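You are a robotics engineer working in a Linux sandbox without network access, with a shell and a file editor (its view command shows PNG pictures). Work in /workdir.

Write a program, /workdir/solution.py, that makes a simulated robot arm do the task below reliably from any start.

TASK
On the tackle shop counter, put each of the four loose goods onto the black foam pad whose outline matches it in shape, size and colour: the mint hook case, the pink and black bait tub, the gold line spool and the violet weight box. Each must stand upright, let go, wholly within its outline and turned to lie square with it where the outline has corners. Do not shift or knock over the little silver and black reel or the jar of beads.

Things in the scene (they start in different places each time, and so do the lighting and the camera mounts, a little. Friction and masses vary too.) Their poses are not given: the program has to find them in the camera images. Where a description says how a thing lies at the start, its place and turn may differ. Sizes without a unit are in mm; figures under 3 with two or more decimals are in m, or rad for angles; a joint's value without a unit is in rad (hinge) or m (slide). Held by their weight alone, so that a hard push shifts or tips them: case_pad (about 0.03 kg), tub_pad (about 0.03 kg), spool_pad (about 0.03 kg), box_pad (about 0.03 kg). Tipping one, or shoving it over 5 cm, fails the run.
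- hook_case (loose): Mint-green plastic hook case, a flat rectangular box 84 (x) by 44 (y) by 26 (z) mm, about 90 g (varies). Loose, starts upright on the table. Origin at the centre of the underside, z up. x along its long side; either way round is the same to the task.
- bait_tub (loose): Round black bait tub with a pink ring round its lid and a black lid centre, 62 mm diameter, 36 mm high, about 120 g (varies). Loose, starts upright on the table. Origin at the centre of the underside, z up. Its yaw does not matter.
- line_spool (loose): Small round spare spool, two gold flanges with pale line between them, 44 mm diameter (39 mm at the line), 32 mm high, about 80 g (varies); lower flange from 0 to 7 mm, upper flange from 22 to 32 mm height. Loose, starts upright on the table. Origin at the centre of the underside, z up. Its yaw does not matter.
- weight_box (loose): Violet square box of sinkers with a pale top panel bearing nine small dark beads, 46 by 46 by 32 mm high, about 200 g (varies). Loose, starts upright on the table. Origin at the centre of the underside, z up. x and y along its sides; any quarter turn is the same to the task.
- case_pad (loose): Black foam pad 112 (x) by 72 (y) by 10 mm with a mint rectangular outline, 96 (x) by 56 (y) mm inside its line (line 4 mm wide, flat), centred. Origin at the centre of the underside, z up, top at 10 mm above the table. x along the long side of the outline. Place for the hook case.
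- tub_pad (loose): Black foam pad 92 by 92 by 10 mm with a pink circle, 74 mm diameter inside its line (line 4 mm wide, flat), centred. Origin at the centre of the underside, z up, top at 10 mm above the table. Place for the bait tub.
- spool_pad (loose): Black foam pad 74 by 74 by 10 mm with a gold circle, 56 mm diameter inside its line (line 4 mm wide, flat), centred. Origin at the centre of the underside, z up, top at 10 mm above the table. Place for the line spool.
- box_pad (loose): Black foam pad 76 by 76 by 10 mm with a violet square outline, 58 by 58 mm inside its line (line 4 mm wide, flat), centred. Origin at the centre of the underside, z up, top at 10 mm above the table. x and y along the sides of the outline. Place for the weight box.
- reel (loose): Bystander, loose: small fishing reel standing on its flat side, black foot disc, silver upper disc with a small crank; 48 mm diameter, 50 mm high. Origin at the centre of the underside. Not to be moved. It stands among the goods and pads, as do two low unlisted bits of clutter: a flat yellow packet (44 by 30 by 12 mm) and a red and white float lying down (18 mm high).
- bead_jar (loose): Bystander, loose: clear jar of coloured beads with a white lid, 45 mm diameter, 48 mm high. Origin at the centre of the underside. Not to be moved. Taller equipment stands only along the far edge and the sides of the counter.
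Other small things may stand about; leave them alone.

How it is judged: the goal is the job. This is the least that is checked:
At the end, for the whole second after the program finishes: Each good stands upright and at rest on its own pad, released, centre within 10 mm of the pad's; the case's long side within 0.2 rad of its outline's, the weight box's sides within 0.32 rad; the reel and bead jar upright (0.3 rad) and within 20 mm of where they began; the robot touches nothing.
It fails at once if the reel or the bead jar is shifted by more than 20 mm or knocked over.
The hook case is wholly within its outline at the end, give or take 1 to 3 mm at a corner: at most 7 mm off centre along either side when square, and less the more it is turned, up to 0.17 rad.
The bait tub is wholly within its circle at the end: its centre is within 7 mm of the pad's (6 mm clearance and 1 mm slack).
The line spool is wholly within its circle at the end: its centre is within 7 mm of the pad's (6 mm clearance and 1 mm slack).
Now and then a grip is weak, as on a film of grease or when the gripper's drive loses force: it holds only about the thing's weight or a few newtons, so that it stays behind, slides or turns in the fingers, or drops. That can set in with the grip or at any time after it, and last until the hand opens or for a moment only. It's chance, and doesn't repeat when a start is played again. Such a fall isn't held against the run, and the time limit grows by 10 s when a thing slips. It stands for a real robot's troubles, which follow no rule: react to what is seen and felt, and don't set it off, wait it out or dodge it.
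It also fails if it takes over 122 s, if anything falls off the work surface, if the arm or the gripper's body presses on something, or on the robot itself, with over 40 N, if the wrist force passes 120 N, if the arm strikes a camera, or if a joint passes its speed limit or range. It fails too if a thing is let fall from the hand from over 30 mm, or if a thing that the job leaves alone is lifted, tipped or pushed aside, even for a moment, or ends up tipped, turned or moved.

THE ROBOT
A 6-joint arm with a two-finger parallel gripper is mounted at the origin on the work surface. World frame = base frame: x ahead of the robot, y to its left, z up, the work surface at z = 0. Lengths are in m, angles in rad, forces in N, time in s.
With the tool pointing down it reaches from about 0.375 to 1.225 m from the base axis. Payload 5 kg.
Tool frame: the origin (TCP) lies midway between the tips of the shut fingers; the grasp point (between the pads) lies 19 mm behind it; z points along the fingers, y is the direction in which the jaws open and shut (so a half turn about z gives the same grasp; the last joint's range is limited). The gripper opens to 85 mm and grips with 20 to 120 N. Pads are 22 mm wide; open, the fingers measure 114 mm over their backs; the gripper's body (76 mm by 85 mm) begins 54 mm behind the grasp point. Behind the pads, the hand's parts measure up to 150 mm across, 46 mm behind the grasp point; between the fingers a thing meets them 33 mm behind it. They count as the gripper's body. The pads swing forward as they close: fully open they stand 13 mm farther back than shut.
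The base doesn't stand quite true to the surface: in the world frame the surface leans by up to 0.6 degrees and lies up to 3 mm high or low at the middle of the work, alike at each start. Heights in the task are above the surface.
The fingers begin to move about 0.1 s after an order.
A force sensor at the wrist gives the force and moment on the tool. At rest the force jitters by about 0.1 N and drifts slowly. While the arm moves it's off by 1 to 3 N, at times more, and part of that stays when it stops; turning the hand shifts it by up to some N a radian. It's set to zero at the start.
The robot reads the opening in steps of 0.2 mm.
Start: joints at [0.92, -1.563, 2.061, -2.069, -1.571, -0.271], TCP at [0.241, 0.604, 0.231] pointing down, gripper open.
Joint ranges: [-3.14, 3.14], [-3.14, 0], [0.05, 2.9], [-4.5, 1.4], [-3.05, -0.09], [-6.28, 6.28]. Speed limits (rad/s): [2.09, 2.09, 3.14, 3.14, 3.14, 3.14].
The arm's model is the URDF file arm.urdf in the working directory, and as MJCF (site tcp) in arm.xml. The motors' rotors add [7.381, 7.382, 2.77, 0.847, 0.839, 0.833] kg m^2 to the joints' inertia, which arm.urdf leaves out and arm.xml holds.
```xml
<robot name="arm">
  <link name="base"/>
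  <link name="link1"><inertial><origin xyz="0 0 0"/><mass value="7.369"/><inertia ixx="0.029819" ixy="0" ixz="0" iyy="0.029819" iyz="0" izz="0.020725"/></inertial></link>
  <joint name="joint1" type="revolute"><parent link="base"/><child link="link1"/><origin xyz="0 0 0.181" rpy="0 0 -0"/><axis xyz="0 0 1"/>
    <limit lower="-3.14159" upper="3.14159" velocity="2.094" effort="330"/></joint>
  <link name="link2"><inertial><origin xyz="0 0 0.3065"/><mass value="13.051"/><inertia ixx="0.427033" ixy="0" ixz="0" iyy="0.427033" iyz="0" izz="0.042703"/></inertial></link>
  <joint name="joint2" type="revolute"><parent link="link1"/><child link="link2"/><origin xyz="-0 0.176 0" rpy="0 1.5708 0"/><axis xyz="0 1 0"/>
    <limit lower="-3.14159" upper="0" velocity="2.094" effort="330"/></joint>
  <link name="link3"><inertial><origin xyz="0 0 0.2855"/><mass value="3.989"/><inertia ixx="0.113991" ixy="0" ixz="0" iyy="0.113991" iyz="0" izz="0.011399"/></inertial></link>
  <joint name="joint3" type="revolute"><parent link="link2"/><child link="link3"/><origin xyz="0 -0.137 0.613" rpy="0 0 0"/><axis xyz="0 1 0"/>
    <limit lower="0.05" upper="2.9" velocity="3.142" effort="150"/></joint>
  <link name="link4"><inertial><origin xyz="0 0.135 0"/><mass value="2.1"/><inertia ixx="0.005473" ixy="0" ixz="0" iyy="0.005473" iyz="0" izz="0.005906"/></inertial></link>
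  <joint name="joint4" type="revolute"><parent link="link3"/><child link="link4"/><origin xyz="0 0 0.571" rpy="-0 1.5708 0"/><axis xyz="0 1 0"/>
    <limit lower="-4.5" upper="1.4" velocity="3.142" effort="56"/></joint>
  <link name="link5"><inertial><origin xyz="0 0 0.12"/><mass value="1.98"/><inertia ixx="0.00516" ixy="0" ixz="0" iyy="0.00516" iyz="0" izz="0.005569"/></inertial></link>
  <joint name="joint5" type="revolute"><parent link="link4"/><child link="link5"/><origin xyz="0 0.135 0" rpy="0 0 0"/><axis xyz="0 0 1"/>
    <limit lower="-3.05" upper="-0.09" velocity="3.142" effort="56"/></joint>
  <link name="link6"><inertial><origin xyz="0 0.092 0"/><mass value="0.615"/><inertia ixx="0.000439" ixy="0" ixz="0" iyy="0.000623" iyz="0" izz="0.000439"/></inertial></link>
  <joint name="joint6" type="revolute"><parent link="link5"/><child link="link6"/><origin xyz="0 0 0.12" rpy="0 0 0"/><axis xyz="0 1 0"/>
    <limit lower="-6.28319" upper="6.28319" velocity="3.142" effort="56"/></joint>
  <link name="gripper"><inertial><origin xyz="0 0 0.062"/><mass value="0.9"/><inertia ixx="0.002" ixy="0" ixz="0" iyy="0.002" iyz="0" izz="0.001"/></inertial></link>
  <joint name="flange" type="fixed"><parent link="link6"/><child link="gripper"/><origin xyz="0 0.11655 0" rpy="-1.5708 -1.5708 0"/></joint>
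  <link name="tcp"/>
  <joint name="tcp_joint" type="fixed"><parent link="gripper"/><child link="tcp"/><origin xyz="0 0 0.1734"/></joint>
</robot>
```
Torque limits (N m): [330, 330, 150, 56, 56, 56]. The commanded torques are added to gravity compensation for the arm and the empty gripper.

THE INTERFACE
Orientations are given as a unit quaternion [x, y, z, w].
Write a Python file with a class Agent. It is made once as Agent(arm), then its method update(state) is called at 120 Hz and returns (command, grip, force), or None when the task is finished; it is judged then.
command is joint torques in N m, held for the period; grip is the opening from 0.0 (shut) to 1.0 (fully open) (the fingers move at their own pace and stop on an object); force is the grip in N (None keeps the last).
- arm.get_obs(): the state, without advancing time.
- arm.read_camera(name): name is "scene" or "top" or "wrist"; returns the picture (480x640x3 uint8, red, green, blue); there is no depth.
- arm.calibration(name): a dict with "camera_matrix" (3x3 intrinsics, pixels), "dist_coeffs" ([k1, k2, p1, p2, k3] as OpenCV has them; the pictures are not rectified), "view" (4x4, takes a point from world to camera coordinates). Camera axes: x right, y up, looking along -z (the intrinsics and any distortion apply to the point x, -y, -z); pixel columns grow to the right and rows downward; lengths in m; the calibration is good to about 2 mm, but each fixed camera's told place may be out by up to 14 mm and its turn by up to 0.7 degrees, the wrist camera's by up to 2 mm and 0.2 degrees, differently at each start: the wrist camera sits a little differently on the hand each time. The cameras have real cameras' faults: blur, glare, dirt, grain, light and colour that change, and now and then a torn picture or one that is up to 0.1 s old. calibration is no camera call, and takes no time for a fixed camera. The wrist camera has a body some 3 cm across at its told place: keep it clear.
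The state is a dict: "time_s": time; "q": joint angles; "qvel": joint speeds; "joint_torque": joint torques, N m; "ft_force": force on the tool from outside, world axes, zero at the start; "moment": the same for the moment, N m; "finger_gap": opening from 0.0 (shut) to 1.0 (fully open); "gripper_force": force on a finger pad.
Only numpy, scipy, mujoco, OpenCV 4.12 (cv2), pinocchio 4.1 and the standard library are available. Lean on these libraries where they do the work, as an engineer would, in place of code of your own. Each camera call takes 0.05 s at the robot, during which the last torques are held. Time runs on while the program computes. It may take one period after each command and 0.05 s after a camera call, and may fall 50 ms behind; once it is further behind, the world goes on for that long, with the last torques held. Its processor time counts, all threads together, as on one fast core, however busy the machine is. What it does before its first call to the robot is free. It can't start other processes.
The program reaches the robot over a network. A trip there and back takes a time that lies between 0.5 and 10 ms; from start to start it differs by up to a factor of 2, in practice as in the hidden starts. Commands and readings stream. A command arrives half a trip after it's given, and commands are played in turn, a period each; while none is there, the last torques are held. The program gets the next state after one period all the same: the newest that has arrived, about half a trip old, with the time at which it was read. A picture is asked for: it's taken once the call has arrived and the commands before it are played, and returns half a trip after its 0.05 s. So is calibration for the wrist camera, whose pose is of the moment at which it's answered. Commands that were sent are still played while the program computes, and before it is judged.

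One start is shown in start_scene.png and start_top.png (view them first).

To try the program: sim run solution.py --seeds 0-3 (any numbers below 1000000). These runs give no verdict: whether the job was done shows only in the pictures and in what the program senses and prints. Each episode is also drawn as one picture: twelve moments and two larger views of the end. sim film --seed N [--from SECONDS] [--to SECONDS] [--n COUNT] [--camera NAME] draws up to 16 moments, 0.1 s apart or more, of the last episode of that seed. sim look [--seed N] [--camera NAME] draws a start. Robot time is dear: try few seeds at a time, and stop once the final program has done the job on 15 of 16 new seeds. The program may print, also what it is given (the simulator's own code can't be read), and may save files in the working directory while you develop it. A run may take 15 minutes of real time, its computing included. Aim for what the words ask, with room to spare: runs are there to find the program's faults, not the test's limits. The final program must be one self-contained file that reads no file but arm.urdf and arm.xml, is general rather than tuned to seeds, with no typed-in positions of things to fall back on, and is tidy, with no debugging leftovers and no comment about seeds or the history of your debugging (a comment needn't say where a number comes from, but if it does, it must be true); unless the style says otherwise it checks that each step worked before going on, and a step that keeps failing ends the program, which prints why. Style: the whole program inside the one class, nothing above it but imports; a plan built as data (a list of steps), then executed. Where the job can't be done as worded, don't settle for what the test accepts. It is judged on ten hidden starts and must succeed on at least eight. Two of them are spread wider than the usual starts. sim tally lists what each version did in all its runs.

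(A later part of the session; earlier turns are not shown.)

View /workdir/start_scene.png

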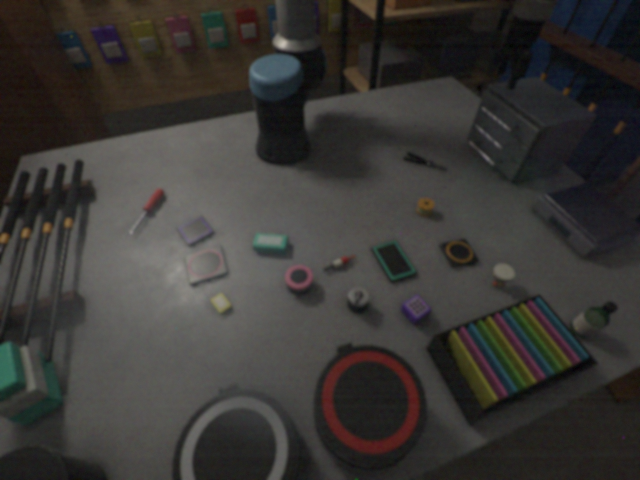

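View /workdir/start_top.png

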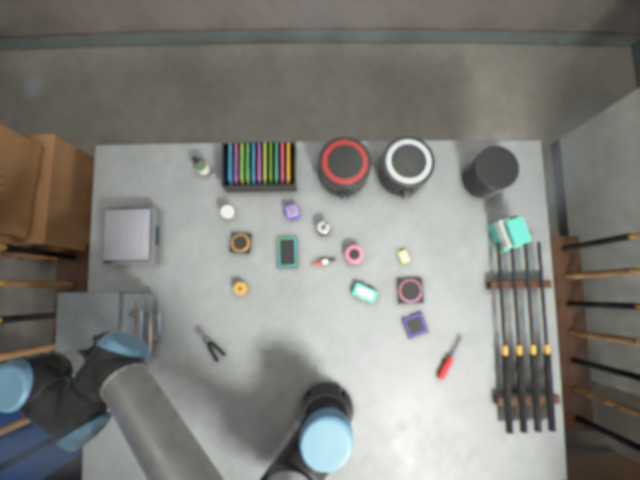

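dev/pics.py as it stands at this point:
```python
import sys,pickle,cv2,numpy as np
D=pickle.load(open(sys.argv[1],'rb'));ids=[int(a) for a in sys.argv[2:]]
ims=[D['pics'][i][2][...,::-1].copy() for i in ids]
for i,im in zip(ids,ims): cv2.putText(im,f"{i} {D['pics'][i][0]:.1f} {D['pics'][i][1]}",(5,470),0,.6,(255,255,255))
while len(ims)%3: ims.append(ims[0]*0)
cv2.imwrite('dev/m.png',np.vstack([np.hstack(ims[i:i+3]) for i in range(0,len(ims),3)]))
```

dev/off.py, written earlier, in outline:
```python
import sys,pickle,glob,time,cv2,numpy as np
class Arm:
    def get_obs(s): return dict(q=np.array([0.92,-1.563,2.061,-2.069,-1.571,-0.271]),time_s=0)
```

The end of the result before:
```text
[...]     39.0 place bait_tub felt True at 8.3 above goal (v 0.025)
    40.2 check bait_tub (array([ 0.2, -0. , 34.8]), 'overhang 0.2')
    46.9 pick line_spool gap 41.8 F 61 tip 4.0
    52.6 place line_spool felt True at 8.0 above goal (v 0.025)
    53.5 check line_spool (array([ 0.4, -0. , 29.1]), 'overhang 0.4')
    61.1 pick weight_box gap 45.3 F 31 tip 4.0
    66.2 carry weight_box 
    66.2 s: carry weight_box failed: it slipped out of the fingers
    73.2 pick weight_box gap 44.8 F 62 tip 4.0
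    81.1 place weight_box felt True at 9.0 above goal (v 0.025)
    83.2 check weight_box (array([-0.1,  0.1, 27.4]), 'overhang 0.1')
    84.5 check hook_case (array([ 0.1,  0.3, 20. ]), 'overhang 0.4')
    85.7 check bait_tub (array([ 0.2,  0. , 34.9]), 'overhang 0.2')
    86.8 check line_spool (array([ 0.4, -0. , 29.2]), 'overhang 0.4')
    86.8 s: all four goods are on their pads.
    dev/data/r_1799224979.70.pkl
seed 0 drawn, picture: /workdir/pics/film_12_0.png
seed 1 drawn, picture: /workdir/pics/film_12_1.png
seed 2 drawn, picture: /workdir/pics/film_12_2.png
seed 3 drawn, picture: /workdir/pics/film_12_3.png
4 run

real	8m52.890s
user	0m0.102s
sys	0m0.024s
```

```bash
cd /workdir; sim tally | tail -2; cat > dev/tr.py <<'E'
import sys,pickle,numpy as np
np.set_printoptions(precision=1,suppress=True,linewidth=200)
D=pickle.load(open(sys.argv[1],'rb'));L=D['L'];a,b=map(float,sys.argv[2:4]);k=int(sys.argv[4])
print('max err mrad',abs(L[:,4:10]).max(0)*1e3)
for r in L[(L[:,0]>a)&(L[:,0]<b)][::k]: print(f'{r[0]:.2f}',r[1:4]*1e3,r[10:13],f'gap {r[13]*1e3:.1f} F {r[14]:.1f} cmd {r[15]*1e3:.0f}')
E
python dev/tr.py dev/data/r_1799224918.36.pkl 22.6 29.6 14;python dev/tr.py dev/data/r_1799224918.36.pkl 70.4 77 16; python dev/tr.py dev/data/r_1799224979.70.pkl 59.4 66.2 14; python dev/pics.py dev/data/r_1799224870.99.pkl 20 21 22 26 27 28; sim film --seed 3 --from 60.5 --to 66.5 --n 12
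```

View /workdir/dev/m.png

```text
version 5, dev/logged.py: 4 runs, on seeds 0-3; peak wrist force 16 N, highest fall 38 mm, largest shift of a thing to be left alone 0 mm
The program as it stands hasn't run.
max err mrad [1.5 1.2 0.7 2.  0.3 2.4]
22.61 [484.6  11.3  17. ] [0.8 0.3 0. ] gap 58.0 F 0.0 cmd 58
22.73 [484.7  11.3   9.2] [ 0.8 -0.5 -0.2] gap 58.0 F 0.0 cmd 58
22.84 [484.7  11.3   5.8] [0.6 0.5 0. ] gap 58.0 F 0.0 cmd 58
22.96 [484.7  11.3   5.5] [0.4 0.7 0.4] gap 58.0 F 0.0 cmd 0
23.07 [484.6  11.3   5.5] [0.4 0.8 0.2] gap 52.3 F 0.0 cmd 0
23.19 [485.1  11.1   5.9] [ 1.   0.2 -0.4] gap 42.5 F 60.9 cmd 0
23.31 [485.1  11.1   5.9] [-0.3  0.9  6.5] gap 42.5 F 61.8 cmd 0
23.43 [484.6  11.3   6.6] [ 0.6  0.8 -2.4] gap 43.3 F 25.9 cmd 0
23.54 [484.1  11.5  16.8] [ 0.2  0.7 -3. ] gap 43.5 F 16.0 cmd 0
23.66 [484.4  11.4  37.6] [-0.9  0.1 -1. ] gap 43.5 F 15.9 cmd 0
23.77 [484.6  11.4  59.8] [ 0.7 -0.3  0.4] gap 43.5 F 15.9 cmd 0
23.89 [484.6  11.3  73.6] [0.8 0.4 0.6] gap 43.5 F 15.9 cmd 0
24.01 [484.5  11.3  76.4] [ 0.4  0.7 -1. ] gap 43.5 F 15.9 cmd 0
24.12 [484.5  11.3  76.5] [ 0.3  0.5 -1. ] gap 43.5 F 15.9 cmd 0
24.24 [484.6  11.3  76.6] [ 0.4  0.4 -0.9] gap 43.5 F 15.9 cmd 0
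24.36 [484.4  12.1  76.6] [ 0.2  0.  -1.3] gap 43.5 F 15.9 cmd 0
24.48 [483.7  14.6  76.6] [ 1.1 -0.1 -1.3] gap 43.5 F 15.9 cmd 0
24.59 [482.3  19.7  76.5] [-0.1 -0.5 -1.2] gap 43.5 F 15.9 cmd 0
24.71 [479.8  28.   76.4] [ 0.7  1.2 -1.3] gap 43.5 F 15.9 cmd 0
24.82 [476.2  39.8  76.3] [ 0.2  0.4 -1.5] gap 43.5 F 15.9 cmd 0
24.94 [471.7  55.1  76.2] [ 0.6  0.1 -2. ] gap 43.5 F 15.9 cmd 0
25.06 [466.2  73.9  75.9] [ 0.1 -0.3 -0.9] gap 43.5 F 15.9 cmd 0
25.18 [460.8  96.   75.8] [ 1.2 -0.1 -0.6] gap 43.5 F 15.9 cmd 0
25.29 [455.9 120.9  75.6] [ 0.  -0.2  0.1] gap 43.5 F 15.9 cmd 0
25.41 [452.5 147.8  75.4] [ 0.2 -0.3 -0.3] gap 43.5 F 15.9 cmd 0
25.52 [451.2 176.   75.1] [-0.7 -1.  -2.5] gap 43.5 F 15.9 cmd 0
25.64 [452.1 204.7  74.9] [-0.5 -0.8 -0.8] gap 43.5 F 15.9 cmd 0
25.76 [455.1 232.7  74.7] [-1.2  0.2 -2.4] gap 43.5 F 15.9 cmd 0
25.88 [459.2 259.2  74.5] [ 1.   1.  -0.9] gap 43.5 F 15.9 cmd 0
25.99 [463.7 283.2  74.3] [-2.3  0.2 -0.5] gap 43.5 F 15.9 cmd 0
26.11 [467.9 303.9  74.1] [ 0.6  0.9 -1. ] gap 43.5 F 15.9 cmd 0
26.23 [471.3 321.   74. ] [ 0.4  0.3 -1.3] gap 43.5 F 15.9 cmd 0
26.34 [473.7 334.   73.9] [-0.6  0.9 -1.6] gap 43.5 F 15.9 cmd 0
26.46 [475.3 343.1  73.9] [-1.   1.6 -1.2] gap 43.5 F 15.9 cmd 0
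26.57 [476.2 348.6  73.8] [-1.3  0.6 -1.6] gap 43.5 F 15.9 cmd 0
26.69 [476.6 351.   73.8] [-1.4  0.2 -0.7] gap 43.5 F 15.9 cmd 0
26.81 [476.7 351.6  73.8] [-1.1  0.1 -0.5] gap 43.5 F 15.9 cmd 0
26.93 [476.7 351.6  73.8] [-1.1  0.1 -0.8] gap 43.5 F 15.9 cmd 0
27.04 [476.7 351.6  72.7] [-1.   0.5  0.5] gap 43.5 F 15.9 cmd 0
27.16 [476.6 351.6  66.8] [-0.8  0.4  0.2] gap 43.5 F 15.9 cmd 0
27.27 [476.6 351.5  55.6] [-0.5  0.3 -0.3] gap 43.5 F 15.9 cmd 0
27.39 [476.7 351.6  41.9] [-1.2  1.  -0.5] gap 43.5 F 15.9 cmd 0
27.51 [476.6 351.6  29.4] [-1.  -0.1 -0.6] gap 43.5 F 15.9 cmd 0
27.62 [476.7 351.6  21.4] [-0.6  0.3 -1.3] gap 43.5 F 15.9 cmd 0
27.74 [476.7 351.5  18.8] [-1.2  0.4 -0.9] gap 43.5 F 15.9 cmd 0
27.86 [476.7 351.6  18.8] [-1.   0.4 -0.7] gap 43.5 F 15.9 cmd 0
27.98 [476.7 351.6  18.7] [-1.1  0.4 -0.7] gap 43.5 F 15.9 cmd 0
28.09 [476.7 351.6  17.8] [-0.5  0.3 -0.6] gap 43.5 F 15.9 cmd 0
28.21 [476.7 351.6  15.9] [-0.9  0.7 -1.1] gap 43.5 F 15.9 cmd 0
28.32 [476.7 351.6  13.2] [-0.8 -0.4 -0.9] gap 43.5 F 15.9 cmd 0
28.44 [476.9 351.6  10.5] [-1.5 -0.4  1.2] gap 43.5 F 15.9 cmd 0
28.56 [476.9 351.6   8.1] [-1.2 -0.3  1.4] gap 43.5 F 15.9 cmd 0
28.68 [476.9 351.6   6.5] [-1.2 -0.2  1.2] gap 43.5 F 15.9 cmd 0
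28.79 [476.8 351.6   5.9] [-0.7  0.3  1.5] gap 43.5 F 15.9 cmd 0
28.91 [476.8 351.6   5.8] [-1.4  0.1  2.4] gap 43.5 F 16.0 cmd 58
29.02 [476.6 351.6   5.7] [-0.9  0.5  0.2] gap 51.8 F 0.0 cmd 58
29.14 [476.5 351.6   5.7] [-0.8  0.6 -0. ] gap 58.0 F 0.0 cmd 58
29.26 [476.5 351.6   5.7] [-1.   0.4 -0. ] gap 58.0 F 0.0 cmd 58
29.38 [476.6 351.5   9.7] [-1.   1.5 -2.5] gap 58.0 F 0.0 cmd 58
29.49 [476.7 351.6  36.8] [-1.9  0.1 -3.4] gap 58.0 F 0.0 cmd 58
max err mrad [1.5 1.2 0.7 2.  0.3 2.4]
70.41 [ 308.8 -382.8    9.2] [-1.   1.1  4.9] gap 44.8 F 62.4 cmd 0
70.54 [ 308.6 -382.    11.5] [-0.5 -0.2 -3.3] gap 44.8 F 61.6 cmd 0
70.67 [ 308.6 -381.9   28.2] [-0.5  0.7 -2.9] gap 44.8 F 61.6 cmd 0
70.81 [ 308.6 -382.1   54.2] [-0.   0.6 -1.3] gap 44.8 F 61.7 cmd 0
70.94 [ 308.7 -382.3   74.3] [-1.  -0.6  0.4] gap 44.8 F 61.7 cmd 0
71.08 [ 308.6 -382.3   79.8] [-1.   0.1 -1. ] gap 44.8 F 61.7 cmd 0
71.21 [ 308.6 -382.3   79.9] [-1.1 -0.2 -1.5] gap 44.8 F 61.7 cmd 0
71.34 [ 308.7 -382.4   80. ] [-1.3  0.1 -1.6] gap 44.8 F 61.7 cmd 0
71.47 [ 310.2 -382.4   80. ] [-1.   0.2 -1.4] gap 44.8 F 61.7 cmd 0
71.61 [ 315.  -382.4   79.9] [-0.6  0.5 -1.8] gap 44.8 F 61.7 cmd 0
71.74 [ 324.7 -382.4   79.9] [-1.2 -0.4 -1.4] gap 44.8 F 61.7 cmd 0
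71.88 [ 340.3 -382.3   79.9] [-1.   1.  -0.2] gap 44.8 F 61.9 cmd 0
72.01 [ 362.2 -381.7   79.8] [ 0.2 -0.5 -2.9] gap 44.3 F 68.9 cmd 0
72.14 [ 389.8 -379.8   79.6] [-2.1 -0.  -2.4] gap 44.3 F 68.9 cmd 0
72.28 [ 421.5 -375.6   79.5] [-1.1  1.6 -1.7] gap 44.3 F 68.9 cmd 0
72.41 [ 453.9 -367.3   79.3] [-1.5 -2.1 -2.6] gap 44.3 F 68.9 cmd 0
72.54 [ 482.7 -352.7   79.1] [-1.2 -0.4 -0.5] gap 44.3 F 69.0 cmd 0
72.67 [ 503.5 -329.8   78.8] [ 1.  -0.7 -3.1] gap 44.3 F 69.0 cmd 0
72.81 [ 513.6 -297.6   78.6] [-0.7 -0.   0.1] gap 44.3 F 69.0 cmd 0
72.94 [ 513.6 -256.7   78.3] [ 0.5 -1.2 -2.7] gap 44.3 F 69.0 cmd 0
73.08 [ 507.4 -210.    78.1] [-1.2 -1.2  0.3] gap 44.3 F 69.1 cmd 0
73.21 [ 501.1 -161.1   77.7] [-1.3  1.  -3. ] gap 44.3 F 69.1 cmd 0
73.34 [ 500.3 -113.8   77.5] [ 0.5  1.5 -1.1] gap 44.3 F 69.1 cmd 0
73.47 [507.1 -70.3  77.1] [-1.4 -1.1 -0.7] gap 44.3 F 69.1 cmd 0
73.61 [520.6 -31.2  76.9] [-2.9  1.4 -0.7] gap 44.3 F 69.1 cmd 0
73.74 [537.1   4.2  76.7] [-2.3 -1.3 -1.9] gap 44.3 F 69.1 cmd 0
73.88 [552.7  36.8  76.5] [ 0.3 -0.8  0.9] gap 44.3 F 69.1 cmd 0
74.01 [565.   67.   76.2] [ 1.5 -0.7 -0.7] gap 44.3 F 69.1 cmd 0
74.14 [573.3  94.6  76. ] [-0.2  0.6 -1.5] gap 44.3 F 69.1 cmd 0
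74.28 [578.1 119.   75.8] [ 1.   0.2 -2.3] gap 44.3 F 69.1 cmd 0
74.41 [580.5 139.6  75.7] [-0.   0.1 -0.7] gap 44.3 F 69.1 cmd 0
74.54 [581.4 156.1  75.6] [-0.6 -0.8 -1.9] gap 44.3 F 69.1 cmd 0
74.67 [581.5 168.4  75.5] [ 0.4 -0.5 -1.8] gap 44.3 F 69.1 cmd 0
74.81 [581.5 176.6  75.4] [-0.6  0.3 -1.4] gap 44.3 F 69.1 cmd 0
74.94 [581.4 181.4  75.4] [-0.1  0.4 -0.9] gap 44.3 F 69.1 cmd 0
75.08 [581.3 183.4  75.4] [-0.1 -0.  -1.4] gap 44.3 F 69.1 cmd 0
75.21 [581.3 183.8  75.4] [ 0.2 -0.1 -1.7] gap 44.3 F 69.1 cmd 0
75.34 [581.3 183.8  75.4] [ 0.1 -0.1 -1.6] gap 44.3 F 69.1 cmd 0
75.47 [581.3 183.8  73.2] [ 0.2 -0.1 -0.5] gap 44.3 F 69.1 cmd 0
75.61 [581.3 183.8  64.2] [-0.1  0.3 -0.6] gap 44.3 F 69.1 cmd 0
75.74 [581.3 183.8  49.5] [0.9 0.8 0.2] gap 44.3 F 69.1 cmd 0
75.88 [581.3 183.8  34.2] [ 0.1  0.1 -2.1] gap 44.3 F 69.1 cmd 0
76.01 [581.3 183.8  23.8] [-1.1  0.  -2.7] gap 44.3 F 69.1 cmd 0
76.14 [582.1 183.9  22.4] [-0.2 -0.3 -1.1] gap 44.3 F 69.1 cmd 0
76.28 [581.9 183.8  22.3] [-1.3  0.3  6.6] gap 44.3 F 70.1 cmd 0
76.41 [582.3 183.8  22.3] [ 0.5 -0.3  1.3] gap 44.3 F 69.3 cmd 60
76.54 [582.  183.8  22.2] [ 0.3 -0.2  0.3] gap 59.2 F 0.0 cmd 60
76.67 [582.  183.9  22.1] [ 0.4 -0.2  0.3] gap 60.0 F 0.0 cmd 60
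76.81 [582.  183.8  24.1] [ 0.6 -0.5 -2.7] gap 60.0 F 0.0 cmd 60
76.94 [582.2 183.8  54.2] [ 0.9  1.4 -3.6] gap 60.0 F 0.0 cmd 60
max err mrad [2.  1.6 0.9 1.7 0.2 3.2]
59.41 [394.2 326.2  21.6] [ 0.  -0.2 -0.1] gap 60.0 F 0.0 cmd 60
59.52 [394.2 326.2  12.2] [ 0.  -0.8 -0.9] gap 60.0 F 0.0 cmd 60
59.64 [394.2 326.2   6.2] [ 0.5  0.1 -0.3] gap 60.0 F 0.0 cmd 60
59.76 [394.2 326.3   4.1] [-0.3  0.1 -0.6] gap 60.0 F 0.0 cmd 60
59.88 [394.2 326.3   4. ] [-0.   0.2 -0.1] gap 60.0 F 0.0 cmd 0
59.99 [394.3 326.3   4. ] [ 0.  -0.  -0.2] gap 51.8 F 0.0 cmd 0
60.11 [394.7 326.4   4.4] [-0.4 -0.   5. ] gap 44.8 F 63.3 cmd 0
60.23 [394.7 326.4   4.3] [-0.5  0.4  5.3] gap 44.8 F 63.6 cmd 0
60.34 [393.9 326.1   5.6] [ 0.2 -0.1 -5.4] gap 44.8 F 62.5 cmd 0
60.46 [393.4 326.   17.5] [-0.5  1.  -4.3] gap 44.8 F 62.5 cmd 0
60.58 [393.8 326.1  39.2] [-1.   0.2 -1.8] gap 44.8 F 62.5 cmd 0
60.69 [394.1 326.2  60.9] [-0.8 -0.7 -3.3] gap 44.8 F 62.5 cmd 0
60.81 [394.1 326.2  73. ] [ 0.2 -0.1 -1.7] gap 44.8 F 62.5 cmd 0
60.92 [394.1 326.2  74.8] [ 0.2 -0.1 -3. ] gap 44.8 F 62.5 cmd 0
61.04 [394.2 326.2  75. ] [ 0.  -0.1 -3. ] gap 44.8 F 62.0 cmd 0
61.16 [394.3 326.3  75.1] [-0.2 -0.2 -1.5] gap 45.3 F 18.3 cmd 0
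61.27 [395.2 326.2  75.3] [ 0.1 -0.1  0.1] gap 33.8 F 0.0 cmd 0
61.39 [397.3 325.8  75.2] [-0.3 -0.1  0.1] gap 15.2 F 0.0 cmd 0
61.51 [401.5 325.   75.1] [-0.2 -0.3  0.4] gap 0.2 F 0.0 cmd 0
61.62 [408.6 323.6  75.1] [-0.8  0.4  0.2] gap 0.0 F 0.0 cmd 0
61.74 [418.8 321.6  75.1] [-0.3  0.4 -0.2] gap 0.0 F 0.0 cmd 0
61.86 [432.6 318.7  75.1] [-0.3  0.  -0.3] gap 0.0 F 0.0 cmd 0
61.98 [450.1 314.8  75.2] [-0.3 -0.4 -1.1] gap 0.0 F 0.0 cmd 0
62.09 [471.  309.8  75.3] [-0.1  0.4 -0.2] gap 0.0 F 0.0 cmd 0
62.21 [494.6 303.2  75.4] [ 0.8 -1.  -0. ] gap 0.0 F 0.0 cmd 0
62.33 [520.  295.   75.5] [-0.1  0.7 -0.4] gap 0.0 F 0.0 cmd 0
62.44 [545.7 284.4  75.7] [0.4 2.1 0.4] gap 0.0 F 0.0 cmd 0
62.56 [569.8 271.2  75.8] [-0.4 -0.4 -0.5] gap 0.0 F 0.0 cmd 0
62.67 [590.4 254.9  76. ] [ 1.4  0.7 -0.3] gap 0.0 F 0.0 cmd 0
62.79 [605.4 235.1  76.2] [ 1.5  0.1 -0.5] gap 0.0 F 0.0 cmd 0
62.91 [613.5 211.5  76.4] [3.3 1.3 0.7] gap 0.0 F 0.0 cmd 0
63.02 [613.9 184.1  76.6] [-1.4  0.9  0.1] gap 0.0 F 0.0 cmd 0
63.14 [607.9 153.2  76.9] [-0.8  0.9 -0.1] gap 0.0 F 0.0 cmd 0
63.26 [597.2 119.4  77.1] [ 1.3 -0.7  0. ] gap 0.0 F 0.0 cmd 0
63.38 [585.3  83.6  77.4] [-0.8  0.4  0.4] gap 0.0 F 0.0 cmd 0
63.49 [575.4  46.9  77.6] [-1.2  0.5  0.5] gap 0.0 F 0.0 cmd 0
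63.61 [570.6  10.   77.8] [-2.1  0.7  0.1] gap 0.0 F 0.0 cmd 0
63.73 [572.5 -26.1  78.1] [0.2 0.7 1.2] gap 0.0 F 0.0 cmd 0
63.84 [581.2 -61.1  78.4] [-0.6 -0.  -0. ] gap 0.0 F 0.0 cmd 0
63.96 [595.  -94.8  78.6] [-0.5  0.6 -0.2] gap 0.0 F 0.0 cmd 0
64.08 [ 611.3 -127.3   78.8] [ 1.9 -1.2  1.6] gap 0.0 F 0.0 cmd 0
64.19 [ 627.  -158.8   79. ] [ 3.1 -0.3 -1.2] gap 0.0 F 0.0 cmd 0
64.31 [ 639.2 -189.4   79.2] [ 1.6 -0.2 -2.1] gap 0.0 F 0.0 cmd 0
64.42 [ 646.3 -219.2   79.4] [ 0.2 -1.5  0.8] gap 0.0 F 0.0 cmd 0
64.54 [ 647.4 -248.    79.7] [ 2.1  0.4 -0.2] gap 0.0 F 0.0 cmd 0
64.66 [ 642.8 -275.5   79.8] [ 0.9 -0.3 -0.5] gap 0.0 F 0.0 cmd 0
64.78 [ 633.8 -301.3   80. ] [-0.8 -1.3 -1. ] gap 0.0 F 0.0 cmd 0
64.89 [ 621.6 -325.1   80.1] [0.9 0.1 0.6] gap 0.0 F 0.0 cmd 0
65.01 [ 607.9 -346.6   80.3] [ 0.7  1.4 -0.3] gap 0.0 F 0.0 cmd 0
65.12 [ 594.  -365.4   80.3] [-1.5 -0.7 -0.4] gap 0.0 F 0.0 cmd 0
65.24 [ 580.9 -381.6   80.5] [-0.9 -0.2 -1.4] gap 0.0 F 0.0 cmd 0
65.36 [ 569.3 -395.    80.6] [-0.3 -0.1 -0. ] gap 0.0 F 0.0 cmd 0
65.47 [ 559.7 -405.6   80.6] [-0.6 -0.7  0.4] gap 0.0 F 0.0 cmd 0
65.59 [ 552.2 -413.7   80.7] [ 0.2 -0.  -0.2] gap 0.0 F 0.0 cmd 0
65.71 [ 546.7 -419.3   80.7] [ 1.  -0.2 -0.1] gap 0.0 F 0.0 cmd 0
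65.83 [ 543.2 -423.1   80.8] [-0.   0.1 -0.8] gap 0.0 F 0.0 cmd 0
65.94 [ 541.2 -425.1   80.7] [ 0.3 -0.1 -0.4] gap 0.0 F 0.0 cmd 0
66.06 [ 540.4 -425.9   80.7] [-0.1 -0.2 -0.1] gap 0.0 F 0.0 cmd 0
66.17 [ 540.3 -426.1   80.7] [ 0.   0.2 -0.1] gap 0.0 F 0.0 cmd 0
picture: /workdir/pics/part_0_3.png
```

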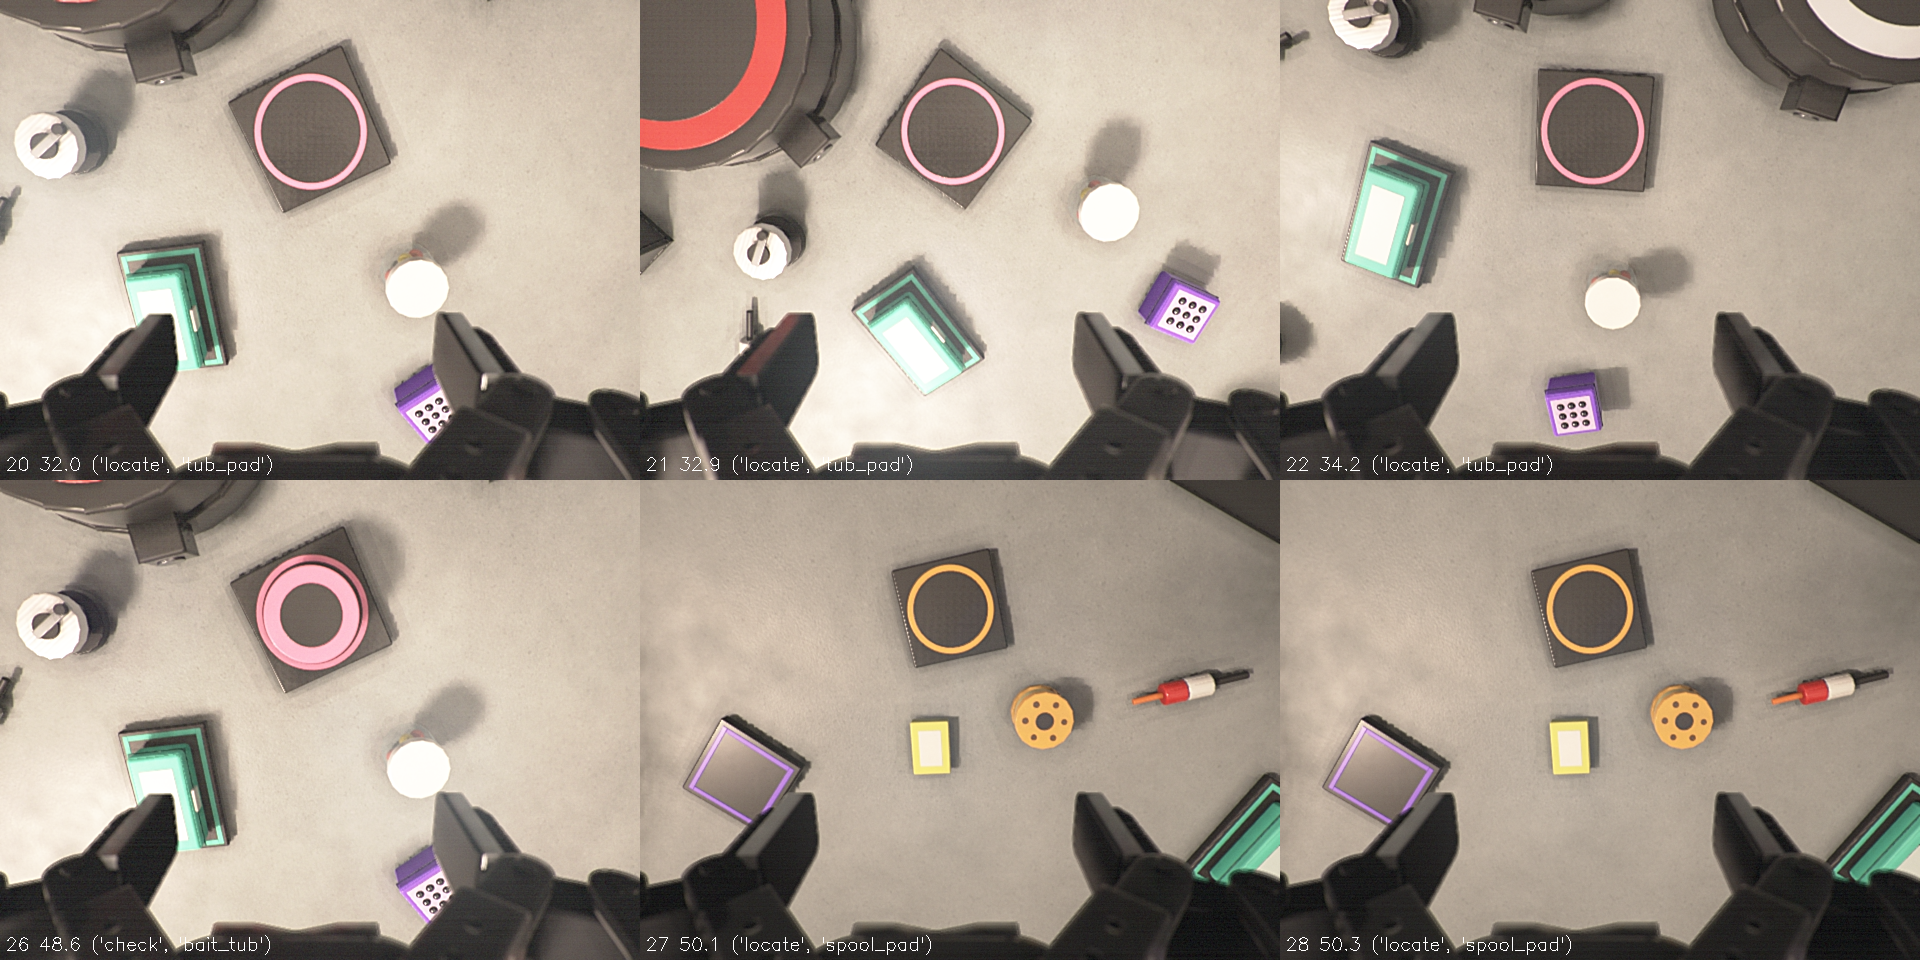

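View /workdir/pics/part_0_3.png

```bash
cd /workdir; cat > dev/maps.py <<'E'
import sys;sys.path.insert(0,'dev')
from off import *
out=[]
for f in sys.argv[1:]:
    D=pickle.load(open(f,'rb'));A=Agent(Arm());A.poses=D['poses'];A.clutter=D['clutter'];im=draw(A).copy()
    for e in D['ev']:
        if e[1]=='route':
            p=np.c_[(.72-e[2][:,1])/.003,(1.27-e[2][:,0])/.003-120]*1.5;cv2.polylines(im,[p.astype('i4')],False,(255,255,255))
    out.append(im)
if len(out)%2: out.append(im*0)
cv2.imwrite('dev/m.png',np.vstack([np.hstack(out[i:i+2]) for i in range(0,len(out),2)]))
E
python dev/maps.py $(ls dev/data/r_* | tail -4); python -c "
import pickle,numpy as np
D=pickle.load(open('dev/data/r_1799224870.99.pkl','rb'))
for i,(u,v),(a,b) in((20,(257,130),(310,130)),(21,(264,130),(310,130))):
  im=D['pics'][i][2];w=np.median(im[:285],(0,1));print(w,im[v,u-2:u+3],im[b,a]); r=im[v,u]/w;print(np.degrees(np.arctan2(.866*(r[1]-r[2]),r[0]-.5*(r[1]+r[2])))%360)
"
```

View /workdir/dev/m.png

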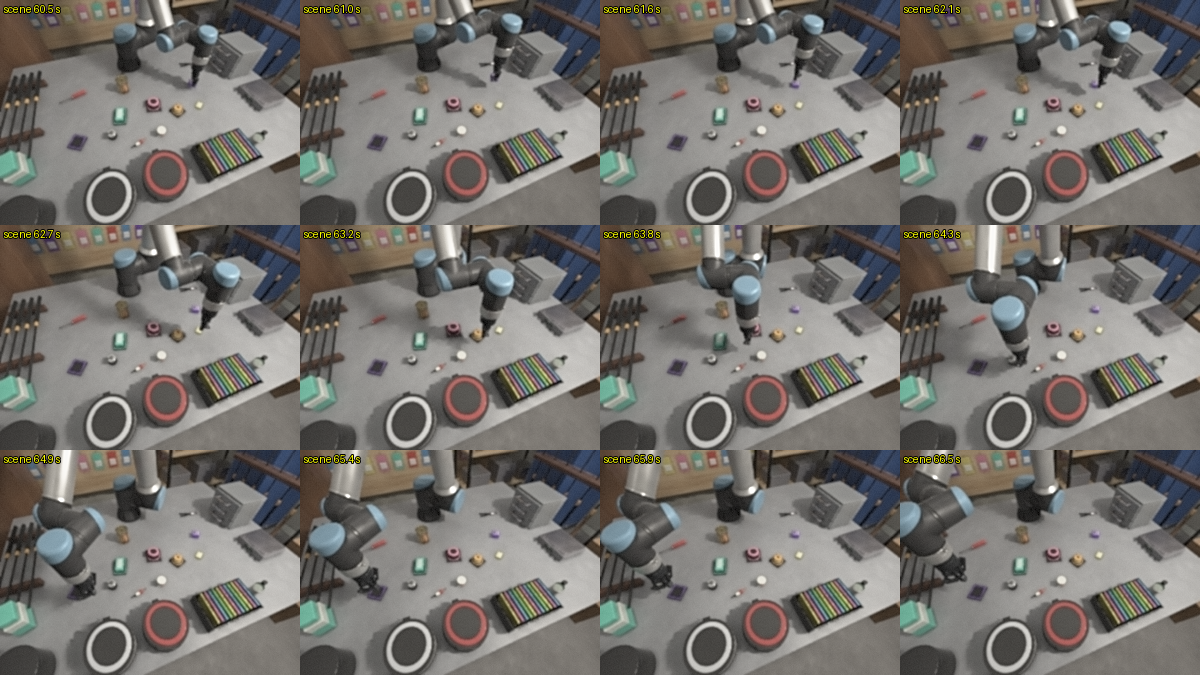

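```text
[214. 199. 182.] [[255 208 218]
 [255 205 220]
 [255 202 218]
 [255 203 220]
 [255 199 216]] [114 104  95]
298.2847750238278
[218. 201. 183.] [[255 212 221]
 [255 209 224]
 [255 206 223]
 [255 211 228]
 [255 207 221]] [115 102  92]
285.9673510569676
```

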